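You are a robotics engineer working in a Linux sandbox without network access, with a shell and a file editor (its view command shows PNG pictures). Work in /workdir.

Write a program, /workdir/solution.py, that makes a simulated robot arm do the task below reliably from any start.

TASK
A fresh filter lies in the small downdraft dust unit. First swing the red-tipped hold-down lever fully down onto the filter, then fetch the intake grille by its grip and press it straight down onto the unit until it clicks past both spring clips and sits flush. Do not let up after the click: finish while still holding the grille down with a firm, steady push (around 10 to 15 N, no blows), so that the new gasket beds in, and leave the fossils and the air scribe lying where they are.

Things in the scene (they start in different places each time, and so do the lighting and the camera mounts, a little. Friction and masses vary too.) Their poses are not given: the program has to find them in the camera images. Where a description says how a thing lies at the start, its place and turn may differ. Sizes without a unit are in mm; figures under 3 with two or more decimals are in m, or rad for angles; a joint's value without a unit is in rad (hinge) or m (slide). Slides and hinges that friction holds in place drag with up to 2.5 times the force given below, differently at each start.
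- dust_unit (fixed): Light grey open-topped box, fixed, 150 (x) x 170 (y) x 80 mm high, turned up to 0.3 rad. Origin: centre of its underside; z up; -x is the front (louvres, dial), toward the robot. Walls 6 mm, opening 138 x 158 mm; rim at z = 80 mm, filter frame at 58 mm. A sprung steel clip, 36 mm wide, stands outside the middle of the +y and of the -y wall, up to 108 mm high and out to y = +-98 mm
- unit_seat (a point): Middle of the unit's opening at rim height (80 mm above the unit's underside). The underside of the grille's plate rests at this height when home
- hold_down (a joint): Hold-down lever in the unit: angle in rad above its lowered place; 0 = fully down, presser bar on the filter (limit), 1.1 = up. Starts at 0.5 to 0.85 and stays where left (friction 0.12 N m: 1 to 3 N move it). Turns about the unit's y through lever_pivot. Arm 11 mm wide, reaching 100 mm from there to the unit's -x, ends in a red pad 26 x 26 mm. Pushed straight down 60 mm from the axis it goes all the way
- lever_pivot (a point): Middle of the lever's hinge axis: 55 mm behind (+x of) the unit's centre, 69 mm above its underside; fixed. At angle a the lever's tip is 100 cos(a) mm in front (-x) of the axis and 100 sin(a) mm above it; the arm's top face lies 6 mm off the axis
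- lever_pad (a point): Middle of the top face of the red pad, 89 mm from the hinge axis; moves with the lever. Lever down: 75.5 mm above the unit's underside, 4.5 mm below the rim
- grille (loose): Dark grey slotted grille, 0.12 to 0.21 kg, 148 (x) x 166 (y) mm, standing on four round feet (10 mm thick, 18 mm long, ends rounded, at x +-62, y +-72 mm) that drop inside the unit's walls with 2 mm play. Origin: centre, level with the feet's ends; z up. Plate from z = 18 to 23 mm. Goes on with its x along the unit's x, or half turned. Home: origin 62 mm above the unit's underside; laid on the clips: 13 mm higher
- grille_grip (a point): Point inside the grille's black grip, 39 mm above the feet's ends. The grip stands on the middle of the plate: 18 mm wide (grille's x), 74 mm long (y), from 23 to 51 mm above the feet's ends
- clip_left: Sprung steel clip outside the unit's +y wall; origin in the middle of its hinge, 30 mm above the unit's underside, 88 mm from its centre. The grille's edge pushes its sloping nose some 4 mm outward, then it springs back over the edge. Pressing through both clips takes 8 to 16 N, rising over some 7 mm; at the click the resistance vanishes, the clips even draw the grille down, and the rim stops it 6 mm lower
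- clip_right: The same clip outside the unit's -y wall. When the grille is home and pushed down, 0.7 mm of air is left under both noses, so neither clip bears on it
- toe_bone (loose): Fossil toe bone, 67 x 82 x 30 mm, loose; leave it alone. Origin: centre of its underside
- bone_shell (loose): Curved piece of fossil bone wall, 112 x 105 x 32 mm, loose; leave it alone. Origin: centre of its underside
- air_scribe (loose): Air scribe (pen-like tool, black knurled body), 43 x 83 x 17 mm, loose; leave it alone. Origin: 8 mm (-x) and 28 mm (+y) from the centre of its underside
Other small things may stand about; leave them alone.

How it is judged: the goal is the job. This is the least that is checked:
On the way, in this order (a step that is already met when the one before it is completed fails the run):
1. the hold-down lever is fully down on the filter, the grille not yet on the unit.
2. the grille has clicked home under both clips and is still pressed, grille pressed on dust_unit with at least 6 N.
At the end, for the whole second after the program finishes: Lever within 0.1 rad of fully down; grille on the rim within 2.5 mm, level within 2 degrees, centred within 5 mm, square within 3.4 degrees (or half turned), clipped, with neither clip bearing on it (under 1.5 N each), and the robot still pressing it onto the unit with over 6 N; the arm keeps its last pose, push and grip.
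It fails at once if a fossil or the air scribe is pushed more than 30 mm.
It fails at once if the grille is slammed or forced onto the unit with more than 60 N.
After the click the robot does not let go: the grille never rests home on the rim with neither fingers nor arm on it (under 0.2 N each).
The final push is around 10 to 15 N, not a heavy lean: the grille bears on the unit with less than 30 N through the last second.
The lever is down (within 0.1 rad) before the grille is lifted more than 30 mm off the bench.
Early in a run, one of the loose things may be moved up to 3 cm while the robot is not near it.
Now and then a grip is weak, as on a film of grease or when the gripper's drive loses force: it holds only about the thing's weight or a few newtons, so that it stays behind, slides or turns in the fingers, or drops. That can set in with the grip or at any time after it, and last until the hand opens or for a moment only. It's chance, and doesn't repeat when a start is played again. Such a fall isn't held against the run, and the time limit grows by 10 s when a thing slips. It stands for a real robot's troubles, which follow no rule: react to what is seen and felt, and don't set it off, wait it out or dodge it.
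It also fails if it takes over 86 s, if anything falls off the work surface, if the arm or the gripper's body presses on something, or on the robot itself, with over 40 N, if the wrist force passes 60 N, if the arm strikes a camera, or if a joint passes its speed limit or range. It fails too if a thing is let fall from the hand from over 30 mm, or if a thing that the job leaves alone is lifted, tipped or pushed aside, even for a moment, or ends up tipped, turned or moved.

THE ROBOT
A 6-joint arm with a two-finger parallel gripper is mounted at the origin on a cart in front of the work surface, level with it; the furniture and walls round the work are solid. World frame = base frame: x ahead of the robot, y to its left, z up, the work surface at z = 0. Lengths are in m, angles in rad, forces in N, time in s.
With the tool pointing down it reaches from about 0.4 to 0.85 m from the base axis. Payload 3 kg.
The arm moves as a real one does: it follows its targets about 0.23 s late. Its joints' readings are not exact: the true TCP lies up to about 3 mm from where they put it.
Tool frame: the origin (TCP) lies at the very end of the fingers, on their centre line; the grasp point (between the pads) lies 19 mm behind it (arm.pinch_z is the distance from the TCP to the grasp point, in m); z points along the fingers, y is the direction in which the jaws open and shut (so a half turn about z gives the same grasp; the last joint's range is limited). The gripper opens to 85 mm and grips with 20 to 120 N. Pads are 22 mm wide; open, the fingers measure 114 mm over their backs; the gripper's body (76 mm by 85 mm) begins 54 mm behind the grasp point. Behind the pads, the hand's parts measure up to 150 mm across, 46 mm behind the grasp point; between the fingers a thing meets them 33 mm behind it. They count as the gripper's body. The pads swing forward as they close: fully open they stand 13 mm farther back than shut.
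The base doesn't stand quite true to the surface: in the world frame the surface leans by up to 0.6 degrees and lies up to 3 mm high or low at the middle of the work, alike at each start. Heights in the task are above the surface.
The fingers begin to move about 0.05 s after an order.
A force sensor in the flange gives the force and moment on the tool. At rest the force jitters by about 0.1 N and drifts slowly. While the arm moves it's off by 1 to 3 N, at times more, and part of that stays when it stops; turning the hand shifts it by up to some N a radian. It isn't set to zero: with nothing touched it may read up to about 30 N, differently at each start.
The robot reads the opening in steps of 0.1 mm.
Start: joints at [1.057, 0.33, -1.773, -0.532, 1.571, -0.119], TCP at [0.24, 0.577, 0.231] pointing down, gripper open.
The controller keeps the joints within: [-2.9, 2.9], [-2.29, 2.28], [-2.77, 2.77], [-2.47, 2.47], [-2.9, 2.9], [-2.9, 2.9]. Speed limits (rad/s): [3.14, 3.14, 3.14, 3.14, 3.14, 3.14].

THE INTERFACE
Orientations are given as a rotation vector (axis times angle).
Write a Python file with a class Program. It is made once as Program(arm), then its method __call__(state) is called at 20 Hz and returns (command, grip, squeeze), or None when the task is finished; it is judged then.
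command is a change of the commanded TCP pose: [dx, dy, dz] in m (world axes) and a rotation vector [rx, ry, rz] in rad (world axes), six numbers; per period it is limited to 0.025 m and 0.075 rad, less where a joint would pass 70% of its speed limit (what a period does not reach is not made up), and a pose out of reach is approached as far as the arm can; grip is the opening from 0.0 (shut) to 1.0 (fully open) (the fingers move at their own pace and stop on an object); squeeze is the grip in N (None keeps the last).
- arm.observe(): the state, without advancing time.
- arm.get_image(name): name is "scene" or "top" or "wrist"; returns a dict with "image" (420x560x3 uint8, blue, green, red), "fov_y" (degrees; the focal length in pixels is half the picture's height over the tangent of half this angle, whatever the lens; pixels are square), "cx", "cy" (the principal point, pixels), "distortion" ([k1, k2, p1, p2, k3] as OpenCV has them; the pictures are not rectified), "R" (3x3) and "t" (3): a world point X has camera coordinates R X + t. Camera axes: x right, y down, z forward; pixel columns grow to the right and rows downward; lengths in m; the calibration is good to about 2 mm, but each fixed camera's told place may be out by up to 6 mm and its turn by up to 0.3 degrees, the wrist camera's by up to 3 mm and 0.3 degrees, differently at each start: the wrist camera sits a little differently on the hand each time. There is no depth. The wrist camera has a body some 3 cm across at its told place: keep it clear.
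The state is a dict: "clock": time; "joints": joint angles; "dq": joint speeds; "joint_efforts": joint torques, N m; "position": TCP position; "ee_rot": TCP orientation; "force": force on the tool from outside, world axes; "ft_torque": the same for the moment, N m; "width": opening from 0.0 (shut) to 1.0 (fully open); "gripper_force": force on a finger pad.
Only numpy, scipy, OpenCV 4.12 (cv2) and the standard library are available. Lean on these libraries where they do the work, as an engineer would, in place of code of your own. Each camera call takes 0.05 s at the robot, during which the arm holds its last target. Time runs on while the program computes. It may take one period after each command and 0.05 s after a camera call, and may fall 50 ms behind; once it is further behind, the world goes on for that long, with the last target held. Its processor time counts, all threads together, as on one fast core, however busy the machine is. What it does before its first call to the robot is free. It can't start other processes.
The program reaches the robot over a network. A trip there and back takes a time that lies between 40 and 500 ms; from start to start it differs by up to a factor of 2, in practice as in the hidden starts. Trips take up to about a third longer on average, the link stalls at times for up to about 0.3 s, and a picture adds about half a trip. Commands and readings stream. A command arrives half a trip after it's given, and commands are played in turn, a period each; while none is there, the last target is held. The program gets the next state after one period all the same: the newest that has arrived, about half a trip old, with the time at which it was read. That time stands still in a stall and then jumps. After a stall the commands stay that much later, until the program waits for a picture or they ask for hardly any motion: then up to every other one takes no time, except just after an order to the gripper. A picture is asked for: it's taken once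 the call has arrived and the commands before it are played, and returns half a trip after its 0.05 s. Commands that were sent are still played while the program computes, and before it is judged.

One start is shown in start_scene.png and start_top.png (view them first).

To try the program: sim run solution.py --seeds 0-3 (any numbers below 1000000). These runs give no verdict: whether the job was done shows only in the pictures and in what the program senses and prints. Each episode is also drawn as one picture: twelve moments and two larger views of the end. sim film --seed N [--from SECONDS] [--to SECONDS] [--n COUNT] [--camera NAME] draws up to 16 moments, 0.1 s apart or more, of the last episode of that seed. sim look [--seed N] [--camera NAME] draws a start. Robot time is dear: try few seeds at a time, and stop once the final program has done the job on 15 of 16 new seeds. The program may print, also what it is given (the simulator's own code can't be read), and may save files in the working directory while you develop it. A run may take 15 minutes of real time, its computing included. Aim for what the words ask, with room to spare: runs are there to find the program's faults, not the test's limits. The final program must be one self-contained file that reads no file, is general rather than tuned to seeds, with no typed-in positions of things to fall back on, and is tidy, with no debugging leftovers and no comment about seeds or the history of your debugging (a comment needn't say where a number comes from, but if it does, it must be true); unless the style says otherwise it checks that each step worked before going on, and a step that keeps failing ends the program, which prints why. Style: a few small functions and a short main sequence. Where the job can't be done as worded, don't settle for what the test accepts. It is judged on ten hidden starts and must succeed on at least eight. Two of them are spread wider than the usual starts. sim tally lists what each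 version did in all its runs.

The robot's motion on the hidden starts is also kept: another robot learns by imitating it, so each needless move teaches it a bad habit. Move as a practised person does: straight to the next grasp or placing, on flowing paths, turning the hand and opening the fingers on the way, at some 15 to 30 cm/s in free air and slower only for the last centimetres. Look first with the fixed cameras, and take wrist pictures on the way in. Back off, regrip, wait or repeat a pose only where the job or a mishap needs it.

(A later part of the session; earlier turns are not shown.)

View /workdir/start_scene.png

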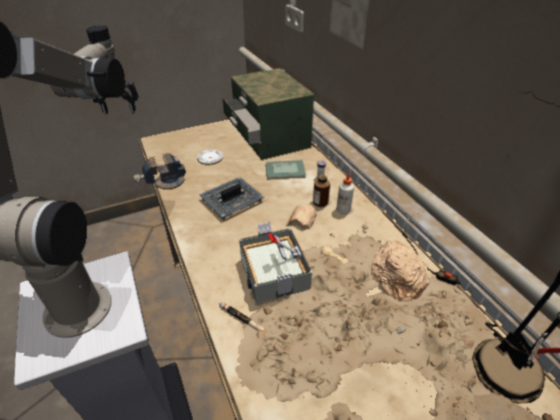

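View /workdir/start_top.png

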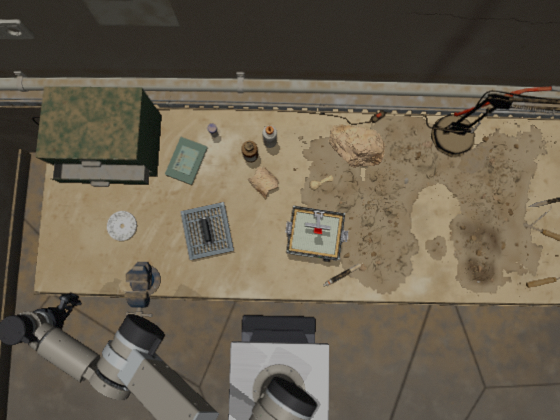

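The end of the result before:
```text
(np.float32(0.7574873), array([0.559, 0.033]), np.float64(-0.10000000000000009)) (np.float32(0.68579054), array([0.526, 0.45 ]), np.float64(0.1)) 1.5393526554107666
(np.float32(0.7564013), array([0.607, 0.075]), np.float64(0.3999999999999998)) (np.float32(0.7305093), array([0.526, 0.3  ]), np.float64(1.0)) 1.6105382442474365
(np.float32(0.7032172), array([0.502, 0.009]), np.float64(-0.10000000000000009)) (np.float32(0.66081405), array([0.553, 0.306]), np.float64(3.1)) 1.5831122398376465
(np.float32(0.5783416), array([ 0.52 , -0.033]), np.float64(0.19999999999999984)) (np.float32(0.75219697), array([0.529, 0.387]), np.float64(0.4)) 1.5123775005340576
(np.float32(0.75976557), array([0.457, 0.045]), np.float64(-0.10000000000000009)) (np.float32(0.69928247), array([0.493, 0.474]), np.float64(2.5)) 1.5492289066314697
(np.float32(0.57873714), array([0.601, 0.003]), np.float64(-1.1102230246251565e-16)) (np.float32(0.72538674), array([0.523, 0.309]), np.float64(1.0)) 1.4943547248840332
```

```bash
cd /workdir; cat base.py > p1.py; cat >> p1.py <<'E'
import pickle,time,os
def down(yaw): return Rotation.from_euler('z',yaw)*Rotation.from_euler('x',np.pi)
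class Program:
    def __init__(s,arm):
        s.arm=arm; s.g=s.main(); s.log=[]; s.shots=[]; s.grip=1.;s.sq=40
    def __call__(s,st):
        s.st=st
        c=next(s.g,None)
        if c is None:
            pickle.dump((s.log,s.shots),open(f'd/p1_{time.time_ns()}.pkl','wb'));return None
        s.log.append((st,s.p.copy()))
        return c,s.grip,s.sq
    def step(s,p,r):
        c=np.r_[p-s.p,(r*s.r.inv()).as_rotvec()]; s.p=np.array(p);s.r=r;return c
    def go(s,p,yaw,v=.25):
        p0,r0=s.p,s.r; rv=(down(yaw)*r0.inv()).as_rotvec()
        n=int(max(np.linalg.norm(p-p0)/v*1.5,np.linalg.norm(rv)*1.3,.4)/DT)
        for u in np.linspace(0,1,n+1)[1:]:
            u=u*u*(3-2*u); yield s.step(p0+u*(p-p0),Rotation.from_rotvec(rv*u)*r0)
    def wait(s,t):
        for _ in range(int(t/DT)): yield np.zeros(6)
    def snap(s,n):
        d=s.arm.get_image(n); s.shots.append((n,d,s.arm.observe(),s.p.copy(),len(s.log))); return d
    def main(s):
        s.p=s.st['position'].copy(); s.r=Rotation.from_rotvec(s.st['ee_rot'])
        top=s.snap('top')
        _,u,ua=locate(top,UNIT,.07,np.arange(-.5,.51,.1),cell=.004);_,g,ga=locate(top,GRILLE,.023,np.arange(0,np.pi,.1),cell=.004)
        print(u,ua,g,ga)
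        U=lambda x,y,z: np.r_[u,0]+rot_z(ua)@[x,y,z]
        s.grip=0
        yield from s.go(U(0,0,.2),ua+np.pi/2)
        s.snap('wrist'); yield from s.wait(.6); s.snap('wrist')
        yield from s.go(U(.055-.08*np.cos(.95),0,.075+.08*np.sin(.95)+.01),ua+np.pi/2)
        yield from s.wait(.6); f0=s.st['force'].copy(); s.snap('wrist')
        for a in np.arange(.95,.1,-.025):
            yield s.step(U(.055-.08*np.cos(a),0,.075+.08*np.sin(a)),s.r)
        for i in range(100):
            if s.st['force'][2]-f0[2]>7: break
            yield s.step(s.p-[0,0,.0002],s.r)
        yield from s.wait(1); s.snap('wrist')
        yield from s.go(U(0,0,.17),ua+np.pi/2);s.snap('wrist')
        s.grip=.6
        gy=(ga+np.pi/2)%np.pi
        yield from s.go(np.r_[g,.15],gy); s.snap('wrist'); yield from s.wait(.6); s.snap('wrist')
        yield from s.go(np.r_[g,.09],gy); s.snap('wrist')
        yield from s.go(np.r_[g,.031],gy); yield from s.wait(.3);s.grip=0; yield from s.wait(1); s.snap('wrist')
        yield from s.go(np.r_[g,.15],gy)
        yield from s.go(U(0,0,.15),ua+np.pi/2); s.snap('wrist');yield from s.wait(.6); s.snap('wrist');s.snap('top');s.snap('scene')
E
sim run p1.py --seeds 1-2
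python3 -c "
import pickle,glob,cv2,numpy as np
for k,f in enumerate(sorted(glob.glob('d/p1_*'))):
  l,sh=pickle.load(open(f,'rb'));a=[x[1]['image'] for x in sh[1:]];a+=[a[0]*0]*(15-len(a))
  cv2.imwrite(f'm{k}.png',np.vstack([np.hstack(a[i:i+3]) for i in range(0,15,3)]))"
```

View /workdir/m0.png

```text
seed 1: ran (27.12 s, 0.56 s of it while the program computed)
  peaks (forces smoothed over 0.04 s; joint_speed as a share of its limit): {'wrist_N': 52.46, 'joint_speed': 0.25}
  printed:
    [0.606 0.074] 0.3999999999999998 [0.526 0.302] 1.0
seed 2: ran (25.89 s, 0.51 s of it while the program computed)
  peaks (forces smoothed over 0.04 s; joint_speed as a share of its limit): {'wrist_N': 59.92, 'joint_speed': 0.33}
  printed:
    [0.482 0.002] -0.10000000000000009 [0.546 0.302] 3.0
seed 1 drawn, picture: /workdir/pics/film_4_1.png
seed 2 drawn, picture: /workdir/pics/film_4_2.png
2 run
```

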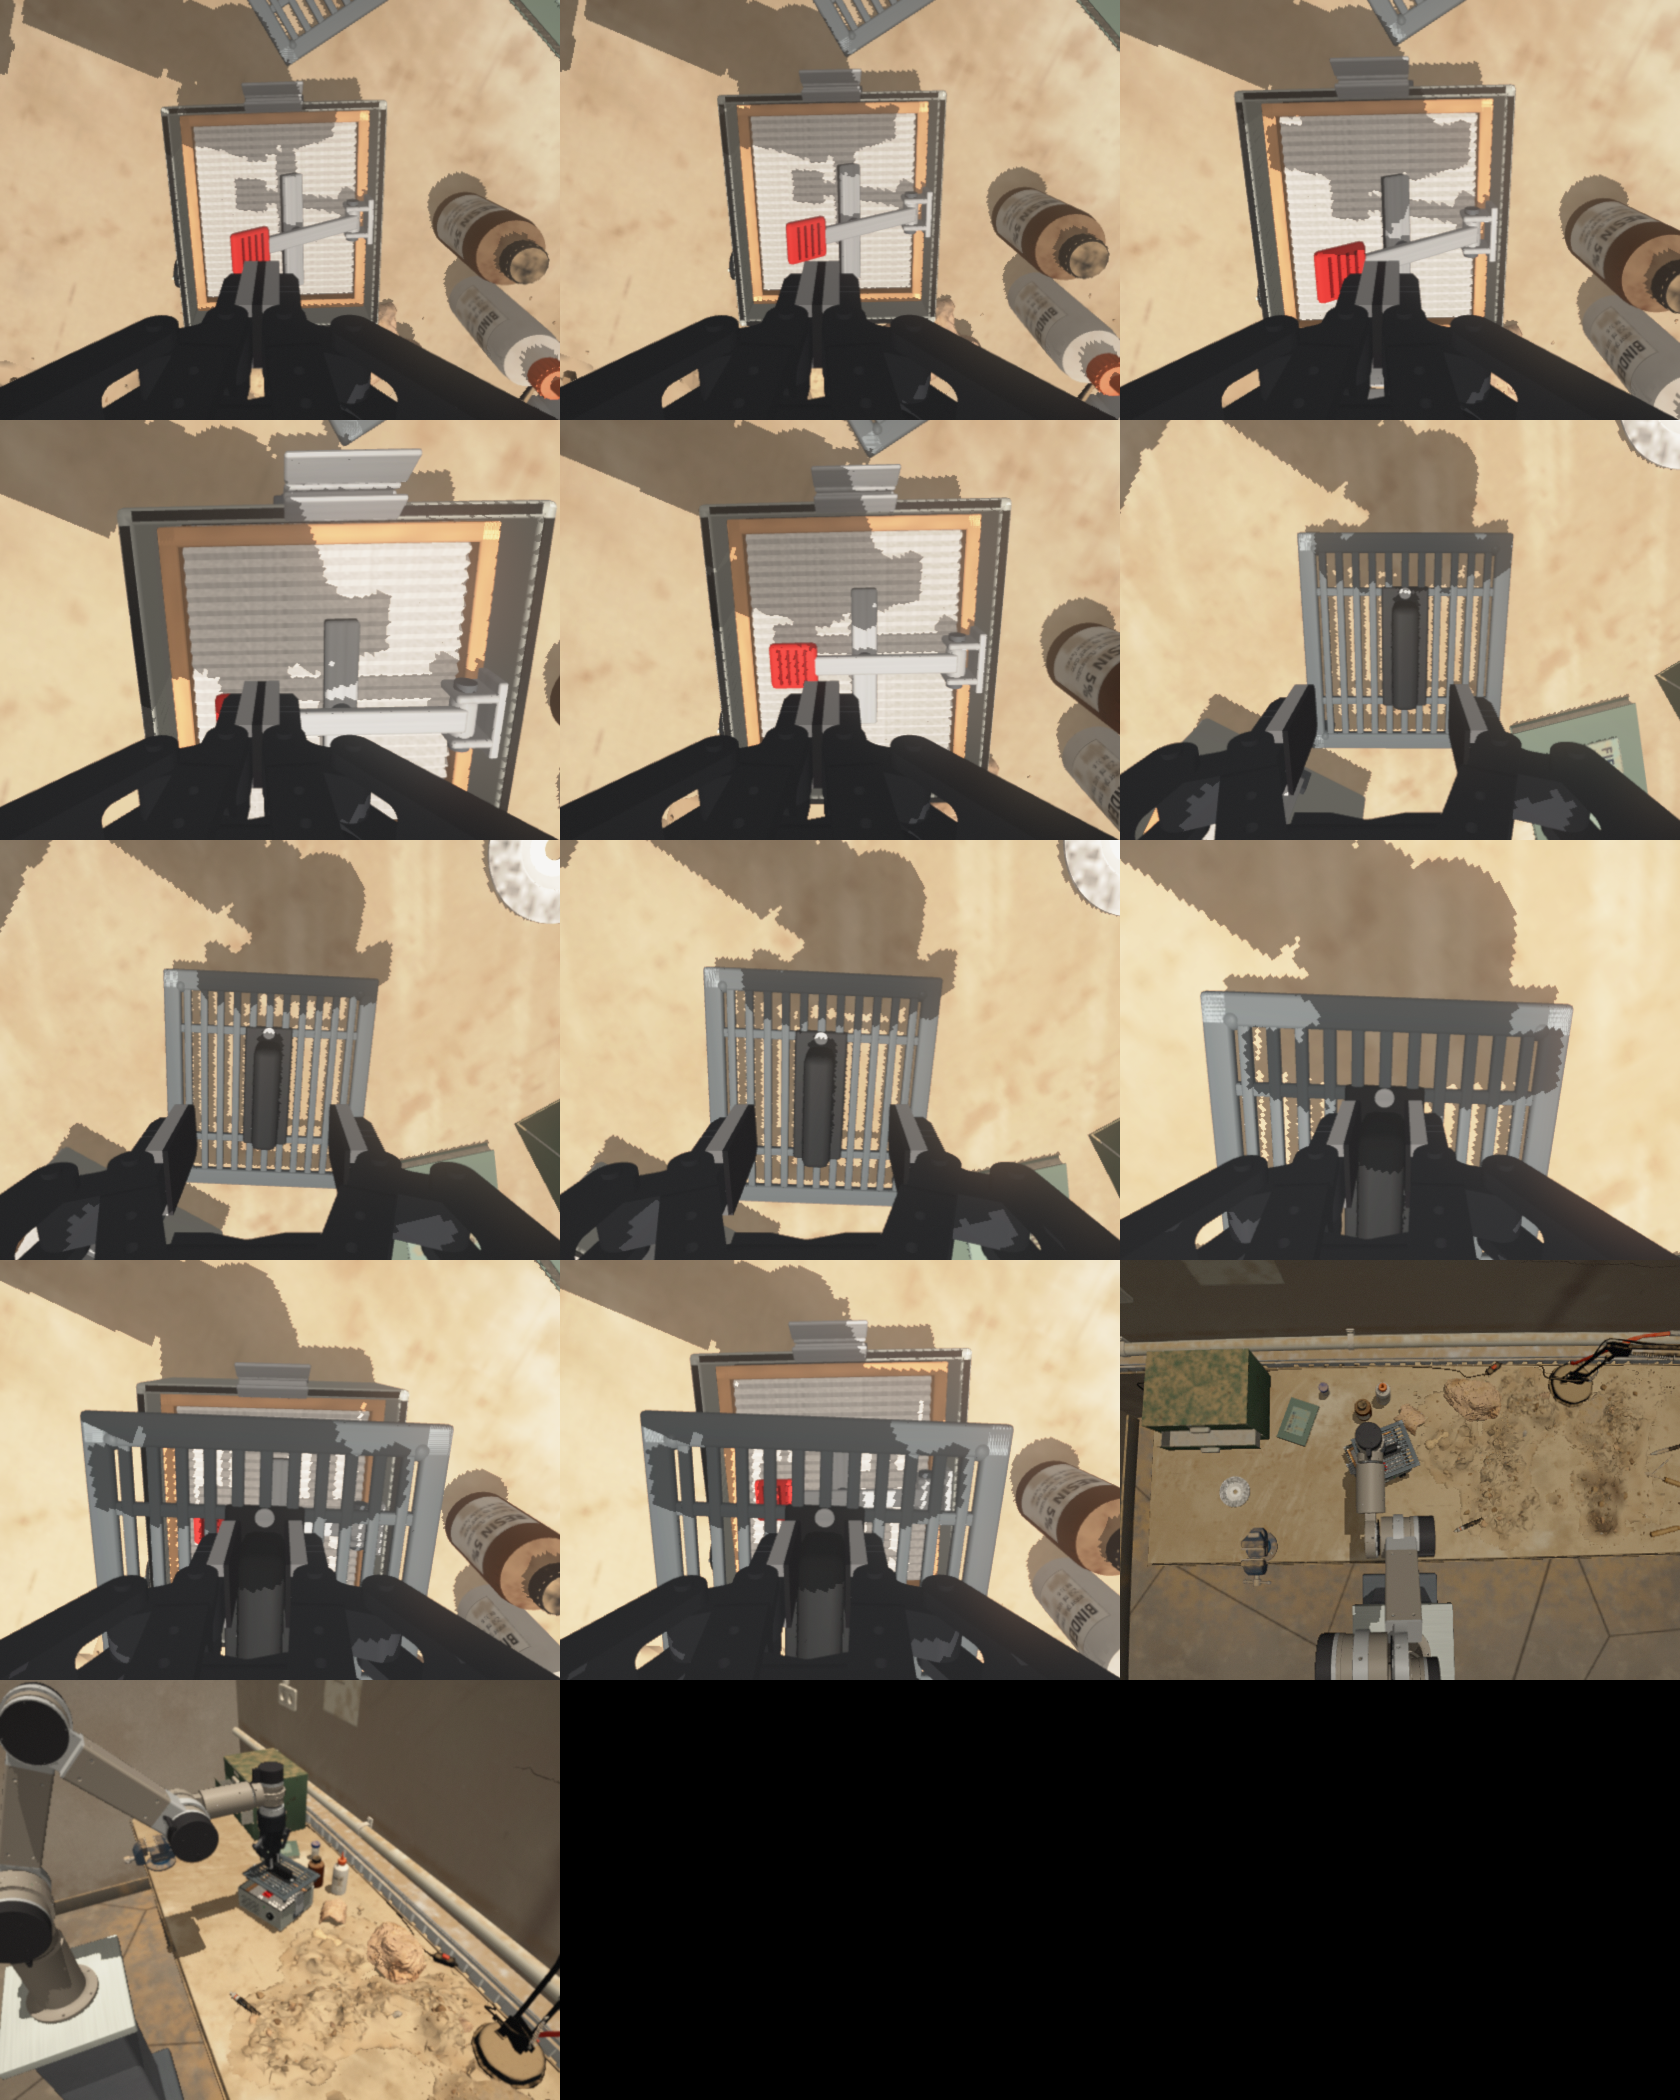

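```bash
cd /workdir; cat > lg.py <<'E'
import pickle,glob,numpy as np,sys
from scipy.spatial.transform import Rotation as Ro
np.set_printoptions(precision=1,suppress=True,linewidth=200,floatmode='fixed')
for f in sorted(glob.glob('d/p1_*')):
  l,sh=pickle.load(open(f,'rb'));print(f,[x[4] for x in sh])
  f0=l[0][0]['force'];t0=l[0][0]['ft_torque']
  for i,(s,p) in enumerate(l):
    if i%8==0 or sh[3][4]+20<i<sh[4][4]+8 and i%2==0 : print(i,'%.2f'%s['clock'],p*1e3,s['position']*1e3,s['force']-f0,(s['ft_torque']-t0)*100,'%.1f %.1f'%(s['width']*85,s['gripper_force']))
  for n,d,s,p,i in sh:
    if n=='wrist':
      T=d['R'].T@np.array([[ 0.0003,-0.9631,-0.2691],[1,0.0003,0.0001],[0,-0.2691,0.9631]]).T
      print(i,s['clock'],p*1e3,s['position']*1e3,(-d['R'].T@d['t']-T@[.07,.0055,-.1417])*1e3)
E
python3 lg.py
```

View /workdir/m1.png

```text
d/p1_1799214771557017006.pkl [0, 74, 85, 104, 230, 242, 271, 282, 290, 323, 365, 376, 376, 376]
0 0.00 [240.5 576.4 230.7] [240.3 576.7 230.7] [0.0 0.0 0.0] [0.0 0.0 0.0] 85.0 0.0
8 1.19 [255.2 556.2 229.5] [240.3 576.7 230.7] [-0.2  0.0 -0.3] [ 1.4 -0.7 -0.3] 84.5 0.0
16 1.62 [289.4 509.3 226.6] [244.2 570.4 230.6] [-0.2  2.1 -0.1] [ 1.4 -1.8  0.1] 22.8 0.0
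24 2.08 [337.3 443.3 222.6] [274.6 530.2 228.5] [ 0.6  1.1 -0.3] [ 0.2 -1.2 -0.9] 0.0 0.0
32 2.44 [393.6 365.9 217.8] [313.5 477.2 225.3] [ 0.0  1.4 -0.0] [-0.8 -0.4  2.7] 0.0 0.0
40 2.87 [452.7 284.7 212.9] [369.9 400.2 220.6] [0.7 2.2 0.2] [ 0.4 -2.8  2.5] 0.0 0.0
48 3.27 [509.0 207.4 208.2] [428.1 320.3 215.9] [ 0.4  2.0 -0.3] [-1.5 -5.4  6.1] 0.0 0.0
56 3.59 [557.0 141.4 204.1] [471.3 255.6 212.4] [ 1.2  2.0 -1.9] [-3.3 -5.1  4.2] 0.0 0.0
64 4.05 [591.1  94.5 201.3] [531.5 172.7 207.6] [1.3 3.0 0.2] [-0.0 -6.1  5.4] 0.0 0.0
72 4.47 [605.8  74.3 200.0] [576.6 113.2 206.1] [1.3 2.4 0.1] [-2.7 -4.9  6.7] 0.0 0.0
80 5.35 [606.0  74.0 200.0] [605.9  74.1 200.6] [1.4 3.6 0.5] [ 1.3 -6.7  5.0] 0.0 0.0
88 6.18 [609.9  75.6 175.0] [606.1  74.3 200.6] [1.0 3.1 0.7] [-0.6 -5.0  7.2] 0.0 0.0
96 6.58 [613.8  77.3 150.1] [607.3  74.3 194.9] [0.8 2.8 1.0] [-0.4 -1.6  6.6] 0.0 0.0
104 7.00 [613.8  77.3 140.1] [615.0  74.3 155.1] [2.2 2.6 0.5] [ 1.2 -6.7  2.9] 0.0 0.0
112 7.81 [602.7  72.6 129.5] [614.0  77.6 149.2] [1.8 2.7 1.2] [ 1.2 -7.5  6.2] 0.0 0.0
120 8.23 [593.8  68.9 116.8] [607.1  77.5 135.1] [ 1.7  3.7 -0.1] [ 0.1 -5.2  4.5] 0.0 0.0
126 8.52 [588.8  66.7 106.2] [600.5  73.5 127.3] [1.3 3.2 0.5] [-1.4 -5.1  5.9] 0.0 0.0
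128 8.60 [587.4  66.2 102.4] [598.8  72.1 124.8] [2.1 5.4 1.6] [ 31.2 -19.3   5.0] -0.0 1.0
130 8.70 [586.3  65.7  98.6] [596.7  70.9 121.7] [2.1 5.0 1.6] [ 42.8 -12.1   5.5] -0.0 0.9
132 8.78 [585.3  65.2  94.8] [595.0  70.0 118.9] [2.3 5.9 1.6] [ 42.8 -11.7   4.2] -0.0 0.9
134 8.88 [584.4  64.9  90.9] [593.0  69.0 115.4] [1.7 4.8 2.1] [43.2 -4.9  4.6] -0.0 0.9
136 9.03 [583.8  64.6  87.0] [590.4  67.7 110.1] [1.5 4.5 2.0] [35.5  6.4  3.1] -0.0 1.0
138 9.12 [583.5  64.5  84.8] [589.0  67.1 106.7] [0.2 3.9 3.2] [24.2 13.4  4.6] 0.0 1.0
140 9.21 [583.5  64.5  84.4] [587.9  66.5 103.6] [0.4 3.8 3.5] [14.9 19.1  4.3] 0.0 1.0
142 9.25 [583.5  64.5  84.0] [587.4  66.3 102.1] [0.7 3.8 2.9] [ 6.2 20.7  3.6] 0.0 1.0
144 9.42 [583.5  64.5  83.6] [585.6  65.4  95.7] [0.2 2.5 2.5] [-9.4 23.2  3.6] 0.0 1.0
146 9.50 [583.5  64.5  83.2] [584.9  65.1  92.5] [0.6 2.0 3.0] [-12.3  22.5   3.4] 0.0 1.0
148 9.62 [583.5  64.5  82.8] [584.1  64.8  88.2] [0.6 1.6 3.3] [-19.6  21.2   5.5] 0.0 1.0
150 9.71 [583.5  64.5  82.4] [583.8  64.8  86.6] [0.8 2.3 2.9] [-22.1  19.3   5.3] 0.0 1.0
152 9.81 [583.5  64.5  82.0] [583.7  64.7  85.5] [-0.3  1.5  3.1] [-23.7  21.8   6.7] 0.0 1.0
154 9.93 [583.5  64.5  81.6] [583.6  64.7  84.7] [-0.2  1.9  2.5] [-23.0  21.8   7.8] 0.0 1.0
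156 9.99 [583.5  64.5  81.2] [583.6  64.7  84.4] [-0.6  1.4  1.9] [-23.6  22.8   7.3] 0.0 1.0
158 10.12 [583.5  64.5  80.8] [583.6  64.7  83.8] [0.0 1.6 2.4] [-20.6  24.1   4.6] 0.0 1.0
160 10.21 [583.5  64.5  80.4] [583.6  64.7  83.4] [0.5 1.6 2.7] [-20.2  23.2   5.0] 0.0 1.0
162 10.31 [583.5  64.5  80.0] [583.6  64.7  83.0] [0.3 1.8 2.4] [-16.8  24.3   4.1] 0.0 1.0
164 10.41 [583.5  64.5  79.6] [583.6  64.7  82.6] [0.3 1.7 2.9] [-16.8  26.3   4.0] 0.0 1.0
166 10.52 [583.5  64.5  79.2] [583.6  64.7  82.2] [0.6 2.1 3.1] [-15.7  24.7   3.6] 0.0 1.0
168 10.62 [583.5  64.5  78.8] [583.6  64.8  81.7] [0.7 2.0 2.3] [-16.5  27.4   4.6] 0.0 1.0
170 10.72 [583.5  64.5  78.4] [583.6  64.7  81.4] [0.2 1.9 2.6] [-15.0  25.7   4.9] 0.0 1.0
172 10.82 [583.5  64.5  78.0] [583.6  64.8  81.0] [0.5 2.2 2.6] [-15.4  27.4   3.2] 0.0 1.0
174 10.92 [583.5  64.5  77.6] [583.6  64.8  80.6] [0.7 2.2 2.4] [-15.7  28.2   3.7] 0.0 1.0
176 11.03 [583.5  64.5  77.2] [583.6  64.8  80.2] [0.8 2.4 2.5] [-15.4  28.2   5.1] 0.0 1.0
178 11.12 [583.5  64.5  76.8] [583.6  64.8  79.7] [0.7 2.3 2.1] [-15.8  27.4   5.4] 0.0 1.0
180 11.19 [583.5  64.5  76.4] [583.6  64.7  79.5] [0.3 2.2 2.6] [-16.2  29.5   2.7] 0.0 1.0
182 11.30 [583.5  64.5  76.0] [583.6  64.7  79.0] [0.1 1.6 2.1] [-17.7  28.4   6.3] 0.0 1.0
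184 11.43 [583.5  64.5  75.6] [583.6  64.7  78.5] [-0.1  1.7  2.4] [-16.0  30.2   4.4] 0.0 1.0
186 11.53 [583.5  64.5  75.2] [583.6  64.8  78.1] [0.4 1.6 2.4] [-15.1  29.8   4.0] 0.0 1.0
188 11.63 [583.5  64.5  74.8] [583.6  64.7  77.7] [0.1 1.8 2.5] [-17.1  29.7   3.8] 0.0 1.0
190 11.73 [583.5  64.5  74.4] [583.6  64.7  77.3] [0.2 1.6 1.8] [-17.5  29.7   3.8] 0.0 1.0
192 11.83 [583.5  64.5  74.0] [583.6  64.7  76.9] [-0.2  1.4  2.4] [-18.2  30.6   4.6] 0.0 1.0
194 11.92 [583.5  64.5  73.6] [583.6  64.7  76.6] [-0.3  1.6  2.1] [-18.6  29.1   3.8] 0.0 1.0
196 12.00 [583.5  64.5  73.2] [583.6  64.7  76.2] [0.0 0.9 2.1] [-20.4  36.3   4.0] 0.0 1.0
198 12.10 [583.5  64.5  72.8] [583.6  64.8  75.8] [0.0 1.4 2.3] [-18.3  30.7   5.5] 0.0 1.0
200 12.23 [583.5  64.5  72.4] [583.6  64.7  75.3] [-0.6  1.8  2.7] [-18.2  36.5   4.4] 0.0 1.0
202 12.32 [583.5  64.5  72.0] [583.6  64.8  74.9] [0.0 1.6 2.7] [-16.7  30.0   5.7] 0.0 1.0
204 12.43 [583.5  64.5  71.6] [583.6  64.7  74.5] [-0.6  1.5  3.2] [-18.1  36.9   5.9] 0.0 1.0
206 12.53 [583.5  64.5  71.2] [583.6  64.7  74.1] [-0.4  1.8  3.4] [-16.5  31.4   5.4] 0.0 1.0
208 12.55 [583.5  64.5  70.8] [583.6  64.7  74.0] [-0.5  1.8  3.5] [-18.0  37.6   3.8] 0.0 1.0
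210 12.72 [583.5  64.5  70.6] [583.7  64.7  73.5] [-4.6  1.9  8.0] [-21.3 106.2   5.7] -0.0 3.4
212 12.82 [583.5  64.5  70.6] [583.8  64.7  73.3] [-10.3   1.5  13.9] [-33.3 217.7   2.9] -0.0 6.4
214 12.93 [583.5  64.5  70.6] [583.9  64.7  73.2] [-17.0   0.6  20.6] [-49.3 352.8   0.4] -0.0 9.9
216 13.03 [583.5  64.5  70.6] [584.1  64.7  73.0] [-24.0  -0.3  27.8] [-65.8 492.8  -0.0] -0.0 13.4
218 13.12 [583.5  64.5  70.6] [584.1  64.7  72.9] [-24.9  -0.3  32.9] [-69.3 508.6  -1.9] -0.0 16.1
220 13.22 [583.5  64.5  70.6] [584.1  64.7  72.8] [-28.9  -0.9  37.2] [-77.5 580.0   0.9] 0.0 18.4
222 13.32 [583.5  64.5  70.6] [584.2  64.7  72.8] [-30.7  -0.8  39.6] [-81.5 614.3  -1.3] 0.0 19.4
224 13.40 [583.5  64.5  70.6] [584.2  64.7  72.7] [-31.3  -1.1  40.5] [-82.7 628.8  -0.2] 0.0 19.9
226 13.50 [583.5  64.5  70.6] [584.2  64.7  72.7] [-31.8  -1.1  41.0] [-84.5 638.8  -1.3] 0.0 20.1
228 13.57 [583.5  64.5  70.6] [584.2  64.7  72.7] [-31.8  -1.1  41.1] [-84.8 640.5  -0.4] 0.0 20.2
230 13.69 [584.0  64.7  72.5] [584.2  64.7  72.7] [-31.9  -1.0  41.2] [-86.3 643.6  -2.6] 0.0 20.3
232 14.32 [587.1  66.0  86.1] [584.2  64.7  72.7] [-32.2  -1.2  41.0] [-85.5 644.3  -3.2] 0.0 20.3
234 14.42 [592.0  68.1 108.0] [584.2  64.7  72.7] [-32.2  -1.1  40.9] [-83.9 644.1  -0.7] 0.0 20.3
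236 14.49 [597.6  70.4 132.6] [584.2  64.7  72.7] [-31.9  -1.1  41.5] [-84.4 644.8  -1.6] 0.0 20.3
240 14.71 [605.6  73.8 168.0] [584.2  64.7  72.7] [-32.0  -1.0  41.0] [-86.6 643.6  -3.0] 0.0 20.3
248 15.64 [594.3 107.4 167.1] [605.4  73.0 168.2] [ 0.9  2.2 -0.8] [-4.7 -6.2  6.4] 0.5 0.0
256 16.03 [563.9 193.9 159.5] [603.3  87.5 171.3] [1.0 1.5 0.5] [-4.9 -9.1  8.1] 50.9 0.0
264 16.39 [534.9 276.8 152.2] [581.4 147.4 164.5] [ 2.2  3.7 -0.1] [-1.4 -7.6  5.8] 51.0 0.0
272 17.31 [526.0 302.0 150.0] [526.5 299.3 151.1] [ 1.9  4.3 -0.9] [ 0.2 -9.5 10.1] 51.0 0.0
280 17.66 [526.0 302.0 150.0] [526.0 302.1 150.6] [ 1.1  4.5 -0.2] [ 0.5 -7.8  8.9] 51.0 0.0
288 18.53 [526.0 302.0  92.6] [526.0 302.3 150.6] [1.3 4.8 0.5] [ 2.0 -6.6 10.1] 51.0 0.0
296 19.43 [526.0 302.0  33.5] [526.7 302.6  91.6] [2.0 4.6 0.2] [ 0.5 -6.9  8.7] 51.0 0.0
304 19.82 [526.0 302.0  31.0] [526.6 302.5  56.0] [1.9 4.5 0.2] [ 1.3 -8.9  9.1] 51.0 0.0
312 20.21 [526.0 302.0  31.0] [526.1 302.3  32.6] [1.1 4.8 0.5] [ 0.9 -7.6  9.9] 37.8 0.0
320 20.62 [526.0 302.0  31.0] [526.2 302.4  32.0] [1.6 4.9 5.1] [  6.3 -16.7  12.3] 16.9 40.6
328 21.38 [526.0 302.0  77.8] [526.3 302.4  31.9] [-0.6  3.8  8.8] [-8.1 21.4 11.1] 16.9 41.0
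336 21.86 [526.0 302.0 150.0] [525.4 302.0  48.5] [ 0.9  4.7 -1.6] [ 1.9 -7.7  8.7] 16.9 40.0
344 22.26 [541.9 256.8 150.0] [523.1 301.0 120.8] [ 2.3  5.2 -1.3] [ 4.2 -8.0  7.4] 16.9 40.0
352 22.65 [574.5 163.7 150.0] [531.3 287.4 149.1] [ 0.6  4.9 -0.9] [ 9.9 -1.9 10.9] 16.9 40.0
360 23.07 [601.6  86.6 150.0] [561.8 205.8 151.2] [ 1.6  4.9 -1.4] [ 6.4 -3.7  8.1] 16.9 40.0
368 23.98 [606.0  74.0 150.0] [605.6  75.4 150.9] [ 1.9  3.7 -1.5] [ 3.9 -3.3  6.2] 16.9 40.0
74 5.075 [606.0  74.0 200.0] [604.9  75.4 201.0] [601.3  80.0 202.1]
85 6.0333 [606.0  74.0 200.0] [606.1  74.3 200.6] [606.1  74.3 200.6]
104 7.3917 [613.8  77.3 150.1] [614.1  76.9 151.0] [614.4  76.0 151.4]
230 14.2167 [583.5  64.5  70.6] [584.2  64.7  72.7] [584.2  64.7  72.7]
242 15.3167 [606.0  74.0 170.0] [602.3  68.2 154.5] [597.0  66.0 130.4]
271 17.2583 [526.0 302.0 150.0] [526.9 297.7 151.4] [530.6 284.7 153.5]
282 18.2333 [526.0 302.0 150.0] [526.0 302.3 150.6] [526.0 302.3 150.6]
290 19.1 [526.0 302.0  90.0] [529.2 303.6 100.1] [530.1 304.0 123.9]
323 21.2083 [526.0 302.0  31.0] [526.3 302.4  31.9] [526.3 302.4  31.9]
365 23.8333 [606.0  74.0 150.0] [604.7  77.9 151.3] [599.9  91.7 153.0]
376 24.8417 [606.0  74.0 150.0] [606.0  74.3 150.6] [606.1  74.3 150.6]
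d/p1_1799214783925674844.pkl [0, 74, 85, 104, 235, 247, 283, 294, 302, 335, 385, 396, 396, 396]
0 0.00 [240.5 576.4 230.7] [240.3 576.7 230.7] [0.0 0.0 0.0] [0.0 0.0 0.0] 85.0 0.0
8 1.14 [250.2 553.3 229.5] [240.3 576.7 230.7] [-0.0 -0.1  0.4] [-0.6  1.2  0.5] 67.1 0.0
16 1.56 [272.7 499.6 226.6] [247.8 558.0 230.2] [-0.3  0.8 -0.7] [ 0.9  0.1 -1.0] 3.3 0.0
24 1.97 [304.4 424.2 222.6] [270.1 507.3 227.7] [0.1 0.8 0.5] [-0.1  0.2 -0.4] 0.0 0.0
32 2.36 [341.6 335.8 217.8] [300.2 436.6 224.1] [-0.0  0.4 -0.4] [ 1.3  1.5 -1.7] 0.0 0.0
40 2.77 [380.7 242.9 212.9] [337.6 348.2 219.4] [-0.2  0.8 -0.9] [-2.0  1.7 -0.8] 0.0 0.0
48 3.17 [417.9 154.5 208.2] [376.4 256.0 214.4] [ 0.1  0.4 -0.1] [-4.0  0.8 -0.8] 0.0 0.0
56 3.56 [449.6  79.1 204.1] [413.0 168.8 210.3] [ 0.8  1.2 -0.4] [-3.9  1.4  0.5] 0.0 0.0
64 3.97 [472.1  25.4 201.3] [442.2  89.6 204.8] [ 0.8  0.4 -0.4] [-4.9  2.0  1.3] 0.0 0.0
72 4.37 [481.9   2.3 200.0] [465.7  33.1 202.1] [-0.4  0.1  0.0] [-7.5  3.0  0.9] 0.0 0.0
80 5.07 [482.0   2.0 200.0] [481.8   2.2 200.5] [-0.2  0.3 -0.3] [-5.5  2.2 -0.8] 0.0 0.0
88 5.79 [486.2   1.6 175.0] [482.1   2.3 200.6] [-0.2  0.4  0.1] [-4.4  1.7 -1.5] 0.0 0.0
96 6.19 [490.4   1.2 150.1] [489.2   1.2 184.3] [-0.3 -0.4  1.0] [-3.5  1.4 -2.1] 0.0 0.0
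104 6.58 [490.4   1.2 140.1] [491.9   0.8 153.7] [ 0.4 -0.1 -0.1] [-5.2  0.9  1.0] 0.0 0.0
112 7.28 [478.5   2.4 129.5] [489.8   1.1 144.4] [-0.0 -0.4  0.9] [-4.7 -1.5 -1.4] 0.0 0.0
120 7.68 [468.9   3.3 116.8] [480.4   2.5 131.9] [ 0.4 -0.9  0.2] [-5.7  1.4 -2.7] 0.0 0.0
126 8.01 [463.4   3.9 106.2] [472.4   3.7 122.2] [ 0.2 -1.9  5.2] [-38.7  20.0   1.4] 0.0 1.6
128 8.06 [462.0   4.0 102.4] [471.2   3.9 120.5] [-0.4 -0.9  5.5] [-38.8  20.3   3.1] 0.0 1.6
130 8.21 [460.7   4.1  98.6] [468.0   4.4 115.4] [-1.0 -1.2  4.3] [-34.0  29.3   0.9] 0.0 1.6
132 8.28 [459.6   4.2  94.8] [466.7   4.6 113.0] [-1.3 -1.7  4.9] [-30.6  32.2  -0.6] 0.0 1.6
134 8.41 [458.7   4.3  90.9] [464.3   4.7 108.2] [-0.0  1.8  4.7] [29.6 28.3 -0.6] 0.0 1.6
136 8.48 [458.0   4.4  87.0] [463.1   4.6 105.4] [-0.1  1.7  4.6] [40.1 24.1 -3.0] 0.0 1.6
138 8.58 [457.7   4.4  84.8] [461.7   4.5 101.7] [-1.3  1.9  3.3] [36.7 35.0 -2.0] 0.0 1.6
140 8.71 [457.7   4.4  84.4] [460.2   4.5  96.9] [-1.8  1.4  3.4] [28.3 44.5 -2.2] 0.0 1.6
142 8.81 [457.7   4.4  84.0] [459.3   4.5  93.0] [-1.4  0.1  4.9] [20.4 53.0 -1.3] 0.0 1.7
144 8.90 [457.7   4.4  83.6] [458.5   4.6  89.6] [-1.6  1.1  3.8] [14.1 56.2 -2.1] 0.0 1.7
146 9.00 [457.7   4.4  83.2] [458.1   4.6  87.1] [-2.6  0.9  4.2] [11.2 59.2  0.1] 0.0 1.7
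148 9.10 [457.7   4.4  82.8] [457.9   4.6  85.8] [-2.7  1.0  4.4] [ 4.8 60.8 -0.1] 0.0 1.7
150 9.21 [457.7   4.4  82.4] [457.8   4.6  84.9] [-2.9 -0.1  3.8] [ 4.3 61.9 -1.2] 0.0 1.7
152 9.30 [457.7   4.4  82.0] [457.8   4.6  84.4] [-2.9 -0.1  3.8] [ 3.0 63.5 -3.0] 0.0 1.7
154 9.40 [457.7   4.4  81.6] [457.8   4.6  84.0] [-3.1  0.4  4.2] [ 2.8 63.0 -0.3] 0.0 1.7
156 9.49 [457.7   4.4  81.2] [457.8   4.6  83.6] [-3.2 -0.1  4.3] [ 4.4 64.1 -1.3] 0.0 1.7
158 9.58 [457.7   4.4  80.8] [457.8   4.6  83.2] [-3.2  0.0  4.3] [ 3.3 61.9 -0.8] 0.0 1.7
160 9.62 [457.7   4.4  80.4] [457.8   4.6  83.1] [-3.4  0.2  4.4] [ 3.6 63.0 -0.4] 0.0 1.7
162 9.80 [457.7   4.4  80.0] [457.8   4.6  82.3] [-3.1  0.3  4.4] [ 2.0 63.1 -2.1] 0.0 1.7
164 9.91 [457.7   4.4  79.6] [457.8   4.6  82.0] [-3.5 -0.0  3.9] [ 4.4 70.7 -0.3] 0.0 1.7
166 9.96 [457.7   4.4  79.2] [457.8   4.7  81.8] [-3.8  0.2  3.7] [ 4.4 75.1  0.7] 0.0 1.7
168 10.11 [457.7   4.4  78.8] [457.8   4.6  81.4] [-3.1  0.2  3.5] [ 4.3 67.1 -1.9] 0.0 1.7
170 10.20 [457.7   4.4  78.4] [457.8   4.6  81.0] [-3.1  0.1  3.8] [ 3.9 67.5  0.4] 0.0 1.7
172 10.29 [457.7   4.4  78.0] [457.8   4.6  80.7] [-3.0  0.0  3.3] [ 3.5 67.5 -1.1] 0.0 1.7
174 10.41 [457.7   4.4  77.6] [457.8   4.6  80.2] [-3.4  0.3  4.0] [ 5.4 75.1  1.6] 0.0 1.7
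176 10.47 [457.7   4.4  77.2] [457.8   4.6  79.9] [-3.2  0.0  3.0] [ 4.5 69.0 -0.6] 0.0 1.7
178 10.56 [457.7   4.4  76.8] [457.8   4.6  79.6] [-3.7  0.1  3.9] [ 5.0 77.2 -2.7] 0.0 1.7
180 10.67 [457.7   4.4  76.4] [457.8   4.7  79.2] [-3.0  0.6  3.6] [ 3.6 72.5  0.1] 0.0 1.7
182 10.81 [457.7   4.4  76.0] [457.8   4.7  78.6] [-3.2  0.6  4.0] [ 6.4 78.6  1.0] 0.0 1.7
184 10.89 [457.7   4.4  75.6] [457.8   4.6  78.3] [-3.2 -0.1  4.0] [ 5.8 74.3 -1.4] 0.0 1.7
186 10.96 [457.7   4.4  75.2] [457.8   4.6  78.0] [-3.1 -0.4  3.7] [ 4.6 80.5 -1.0] 0.0 1.7
188 11.08 [457.7   4.4  74.8] [457.8   4.6  77.5] [-2.8 -0.2  4.0] [ 3.6 69.8 -2.4] 0.0 1.7
190 11.20 [457.7   4.4  74.4] [457.8   4.6  77.0] [-3.1  0.5  4.3] [ 6.2 71.7  0.5] 0.0 1.7
192 11.28 [457.7   4.4  74.0] [457.8   4.6  76.7] [-3.7  0.7  4.9] [ 5.3 78.7  1.1] 0.0 1.7
194 11.38 [457.7   4.4  73.6] [457.8   4.6  76.3] [-3.8 -0.1  4.2] [ 6.7 78.2 -1.0] 0.0 1.7
196 11.47 [457.7   4.4  73.2] [457.8   4.6  75.9] [-3.8 -0.3  4.4] [ 5.7 74.3 -0.3] 0.0 1.7
198 11.60 [457.7   4.4  72.8] [457.8   4.6  75.4] [-4.0  0.5  3.8] [ 5.8 79.1  1.2] 0.0 1.7
200 11.71 [457.7   4.4  72.4] [457.8   4.6  75.0] [-3.4 -0.1  4.1] [ 5.8 75.6 -2.2] 0.0 1.7
202 11.78 [457.7   4.4  72.0] [457.8   4.6  74.7] [-2.7  0.1  4.2] [ 4.1 73.3 -0.4] 0.0 1.7
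204 11.90 [457.7   4.4  71.6] [457.8   4.7  74.2] [-3.1  0.2  4.3] [ 5.1 73.0 -0.4] 0.0 1.7
206 11.98 [457.7   4.4  71.2] [457.8   4.6  73.9] [-3.6  0.5  4.5] [ 6.3 82.5  0.7] 0.0 1.7
208 12.10 [457.7   4.4  70.8] [457.8   4.6  73.4] [-3.4  0.4  3.8] [ 8.2 83.2  2.1] 0.0 1.7
210 12.20 [457.7   4.4  70.4] [457.8   4.6  73.1] [-3.2  0.4  3.6] [ 7.1 72.6  2.0] 0.0 1.7
212 12.29 [457.7   4.4  70.0] [457.8   4.6  72.7] [-3.4  0.5  3.6] [ 8.1 83.4  0.0] 0.0 1.8
214 12.40 [457.7   4.4  69.6] [457.8   4.6  72.3] [-3.5  0.4  5.7] [ 9.5 85.1  0.3] 0.0 2.6
216 12.49 [457.7   4.4  69.6] [457.9   4.6  72.1] [-9.7  0.9 13.8] [ 26.0 206.0   1.8] 0.0 6.8
218 12.60 [457.7   4.4  69.6] [458.0   4.6  71.9] [-16.3   1.8  22.6] [ 44.3 326.7   0.1] 0.0 11.4
220 12.68 [457.7   4.4  69.6] [458.1   4.6  71.8] [-20.7   2.4  29.5] [ 55.2 412.0   0.5] 0.0 14.5
222 12.80 [457.7   4.4  69.6] [458.2   4.6  71.6] [-27.6   3.7  39.5] [ 74.2 554.2   2.0] 0.0 19.7
224 12.89 [457.7   4.4  69.6] [458.3   4.6  71.5] [-31.7   4.4  44.9] [ 83.0 622.9   1.4] 0.0 22.2
226 12.99 [457.7   4.4  69.6] [458.3   4.6  71.5] [-33.2   4.0  47.4] [ 90.1 656.7   2.3] 0.0 23.5
228 13.08 [457.7   4.4  69.6] [458.3   4.6  71.4] [-33.9   4.1  48.0] [ 91.7 673.8   1.1] 0.0 24.0
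230 13.19 [457.7   4.4  69.6] [458.3   4.6  71.4] [-34.5   4.2  48.6] [ 94.5 680.3   1.3] 0.0 24.3
232 13.29 [457.7   4.4  69.6] [458.3   4.6  71.4] [-34.5   4.4  49.2] [ 93.3 683.0   2.2] 0.0 24.4
234 13.36 [457.7   4.4  69.6] [458.3   4.6  71.4] [-34.7   4.2  49.3] [ 93.4 684.7   2.6] 0.0 24.4
236 13.77 [459.5   4.3  77.0] [458.3   4.6  71.4] [-34.7   4.5  48.9] [ 92.5 685.4   2.6] 0.0 24.5
238 13.87 [464.0   3.8  95.6] [458.3   4.6  71.4] [-34.5   4.4  49.2] [ 93.6 685.7   0.8] 0.0 24.5
240 13.99 [469.9   3.2 119.8] [458.3   4.6  71.4] [-34.6   4.5  49.2] [ 93.8 685.7   2.0] 0.0 24.5
242 14.10 [475.7   2.6 144.0] [458.2   4.6  71.7] [-27.4   3.6  33.5] [ 77.1 554.8   1.3] 0.0 16.6
248 14.67 [482.6   4.7 169.8] [477.2   1.6 152.9] [0.4 0.6 0.5] [-3.0  0.7  0.0] 0.0 0.0
256 15.07 [494.1  58.6 166.2] [481.7   2.0 168.6] [-0.6  0.6  0.1] [-7.6  2.4  1.4] 29.4 0.0
264 15.48 [514.0 152.0 160.0] [491.9  47.5 168.9] [-0.5 -0.9  0.9] [-6.2  0.3  0.2] 51.0 0.0
272 15.89 [533.9 245.4 153.8] [511.9 134.5 164.3] [ 0.6 -0.4  0.5] [-5.1  2.4  0.6] 51.0 0.0
280 16.27 [545.4 299.3 150.2] [531.2 225.3 158.6] [ 0.2 -0.7  0.1] [-1.5  1.5 -0.7] 51.0 0.0
288 17.02 [546.0 302.0 150.0] [546.0 301.7 150.9] [ 0.4 -0.4 -0.8] [-2.8  1.8 -0.7] 51.0 0.0
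296 17.74 [546.0 302.0 131.0] [546.0 302.3 150.6] [ 0.2 -0.6 -0.5] [-3.6  2.6 -2.0] 51.0 0.0
304 18.43 [546.0 302.0  71.3] [547.9 303.1  98.1] [0.3 0.2 0.7] [-3.9  0.3 -0.1] 51.0 0.0
312 18.85 [546.0 302.0  31.0] [546.7 302.6  76.0] [1.1 0.4 0.6] [-6.2  2.3  0.4] 51.0 0.0
320 19.25 [546.0 302.0  31.0] [546.2 302.4  34.3] [ 0.1 -0.1  0.6] [-5.2 -0.5 -0.3] 51.0 0.0
328 19.64 [546.0 302.0  31.0] [546.3 302.5  32.2] [-0.0  0.2  2.6] [-4.7 -1.1 -6.4] 16.9 42.2
336 20.33 [546.0 302.0  37.6] [546.0 302.3  31.4] [0.7 0.1 0.4] [ -5.3 -10.0  -1.8] 17.8 3.4
344 20.71 [546.0 302.0 126.4] [545.6 302.1  34.5] [ 1.1  0.4 -1.4] [-5.8 -7.9  0.6] 17.8 3.0
352 21.14 [543.8 291.7 150.0] [543.0 301.1 106.1] [-0.2 -0.7 -0.1] [-3.2  0.6 -2.9] 0.0 0.0
360 21.53 [529.4 224.2 150.0] [544.0 298.8 149.5] [1.1 1.4 0.9] [ 1.8 -3.0 -1.7] 0.0 0.0
368 21.93 [508.7 127.1 150.0] [532.2 239.9 149.9] [0.8 1.0 0.7] [-1.9  0.7  1.9] 0.0 0.0
376 22.33 [490.1  39.9 150.0] [512.7 145.3 150.1] [0.9 0.3 0.3] [-2.8  3.5  1.2] 0.0 0.0
384 22.73 [482.0   2.0 150.0] [493.5  55.6 150.1] [-0.5  0.3  0.3] [-5.1  0.9 -1.3] 0.0 0.0
392 23.48 [482.0   2.0 150.0] [482.0   2.3 150.5] [-0.2  0.1  0.3] [-5.0  2.6 -0.7] 0.0 0.0
74 4.7333 [482.0   2.0 200.0] [479.6   6.4 200.7] [478.3   9.1 200.9]
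85 5.65 [482.0   2.0 200.0] [482.1   2.3 200.6] [482.1   2.3 200.6]
104 6.9 [490.4   1.2 150.1] [490.8   0.9 151.1] [491.1   0.9 151.5]
235 13.7417 [457.7   4.4  69.6] [458.3   4.6  71.4] [458.3   4.6  71.4]
247 14.6333 [482.0   2.0 170.0] [476.5   1.8 149.4] [472.6   2.4 132.8]
283 16.775 [546.0 302.0 150.0] [545.1 296.7 152.2] [543.5 286.6 154.0]
294 17.6333 [546.0 302.0 150.0] [546.0 302.3 150.6] [546.0 302.3 150.6]
302 18.3417 [546.0 302.0  90.0] [548.4 303.3 105.4] [548.7 303.4 123.4]
335 20.2833 [546.0 302.0  31.0] [546.0 302.3  31.4] [546.0 302.3  31.4]
385 23.1333 [482.0   2.0 150.0] [483.0   7.4 150.4] [485.3  18.5 150.2]
396 23.975 [482.0   2.0 150.0] [482.0   2.0 150.6] [482.0   2.0 150.6]
```

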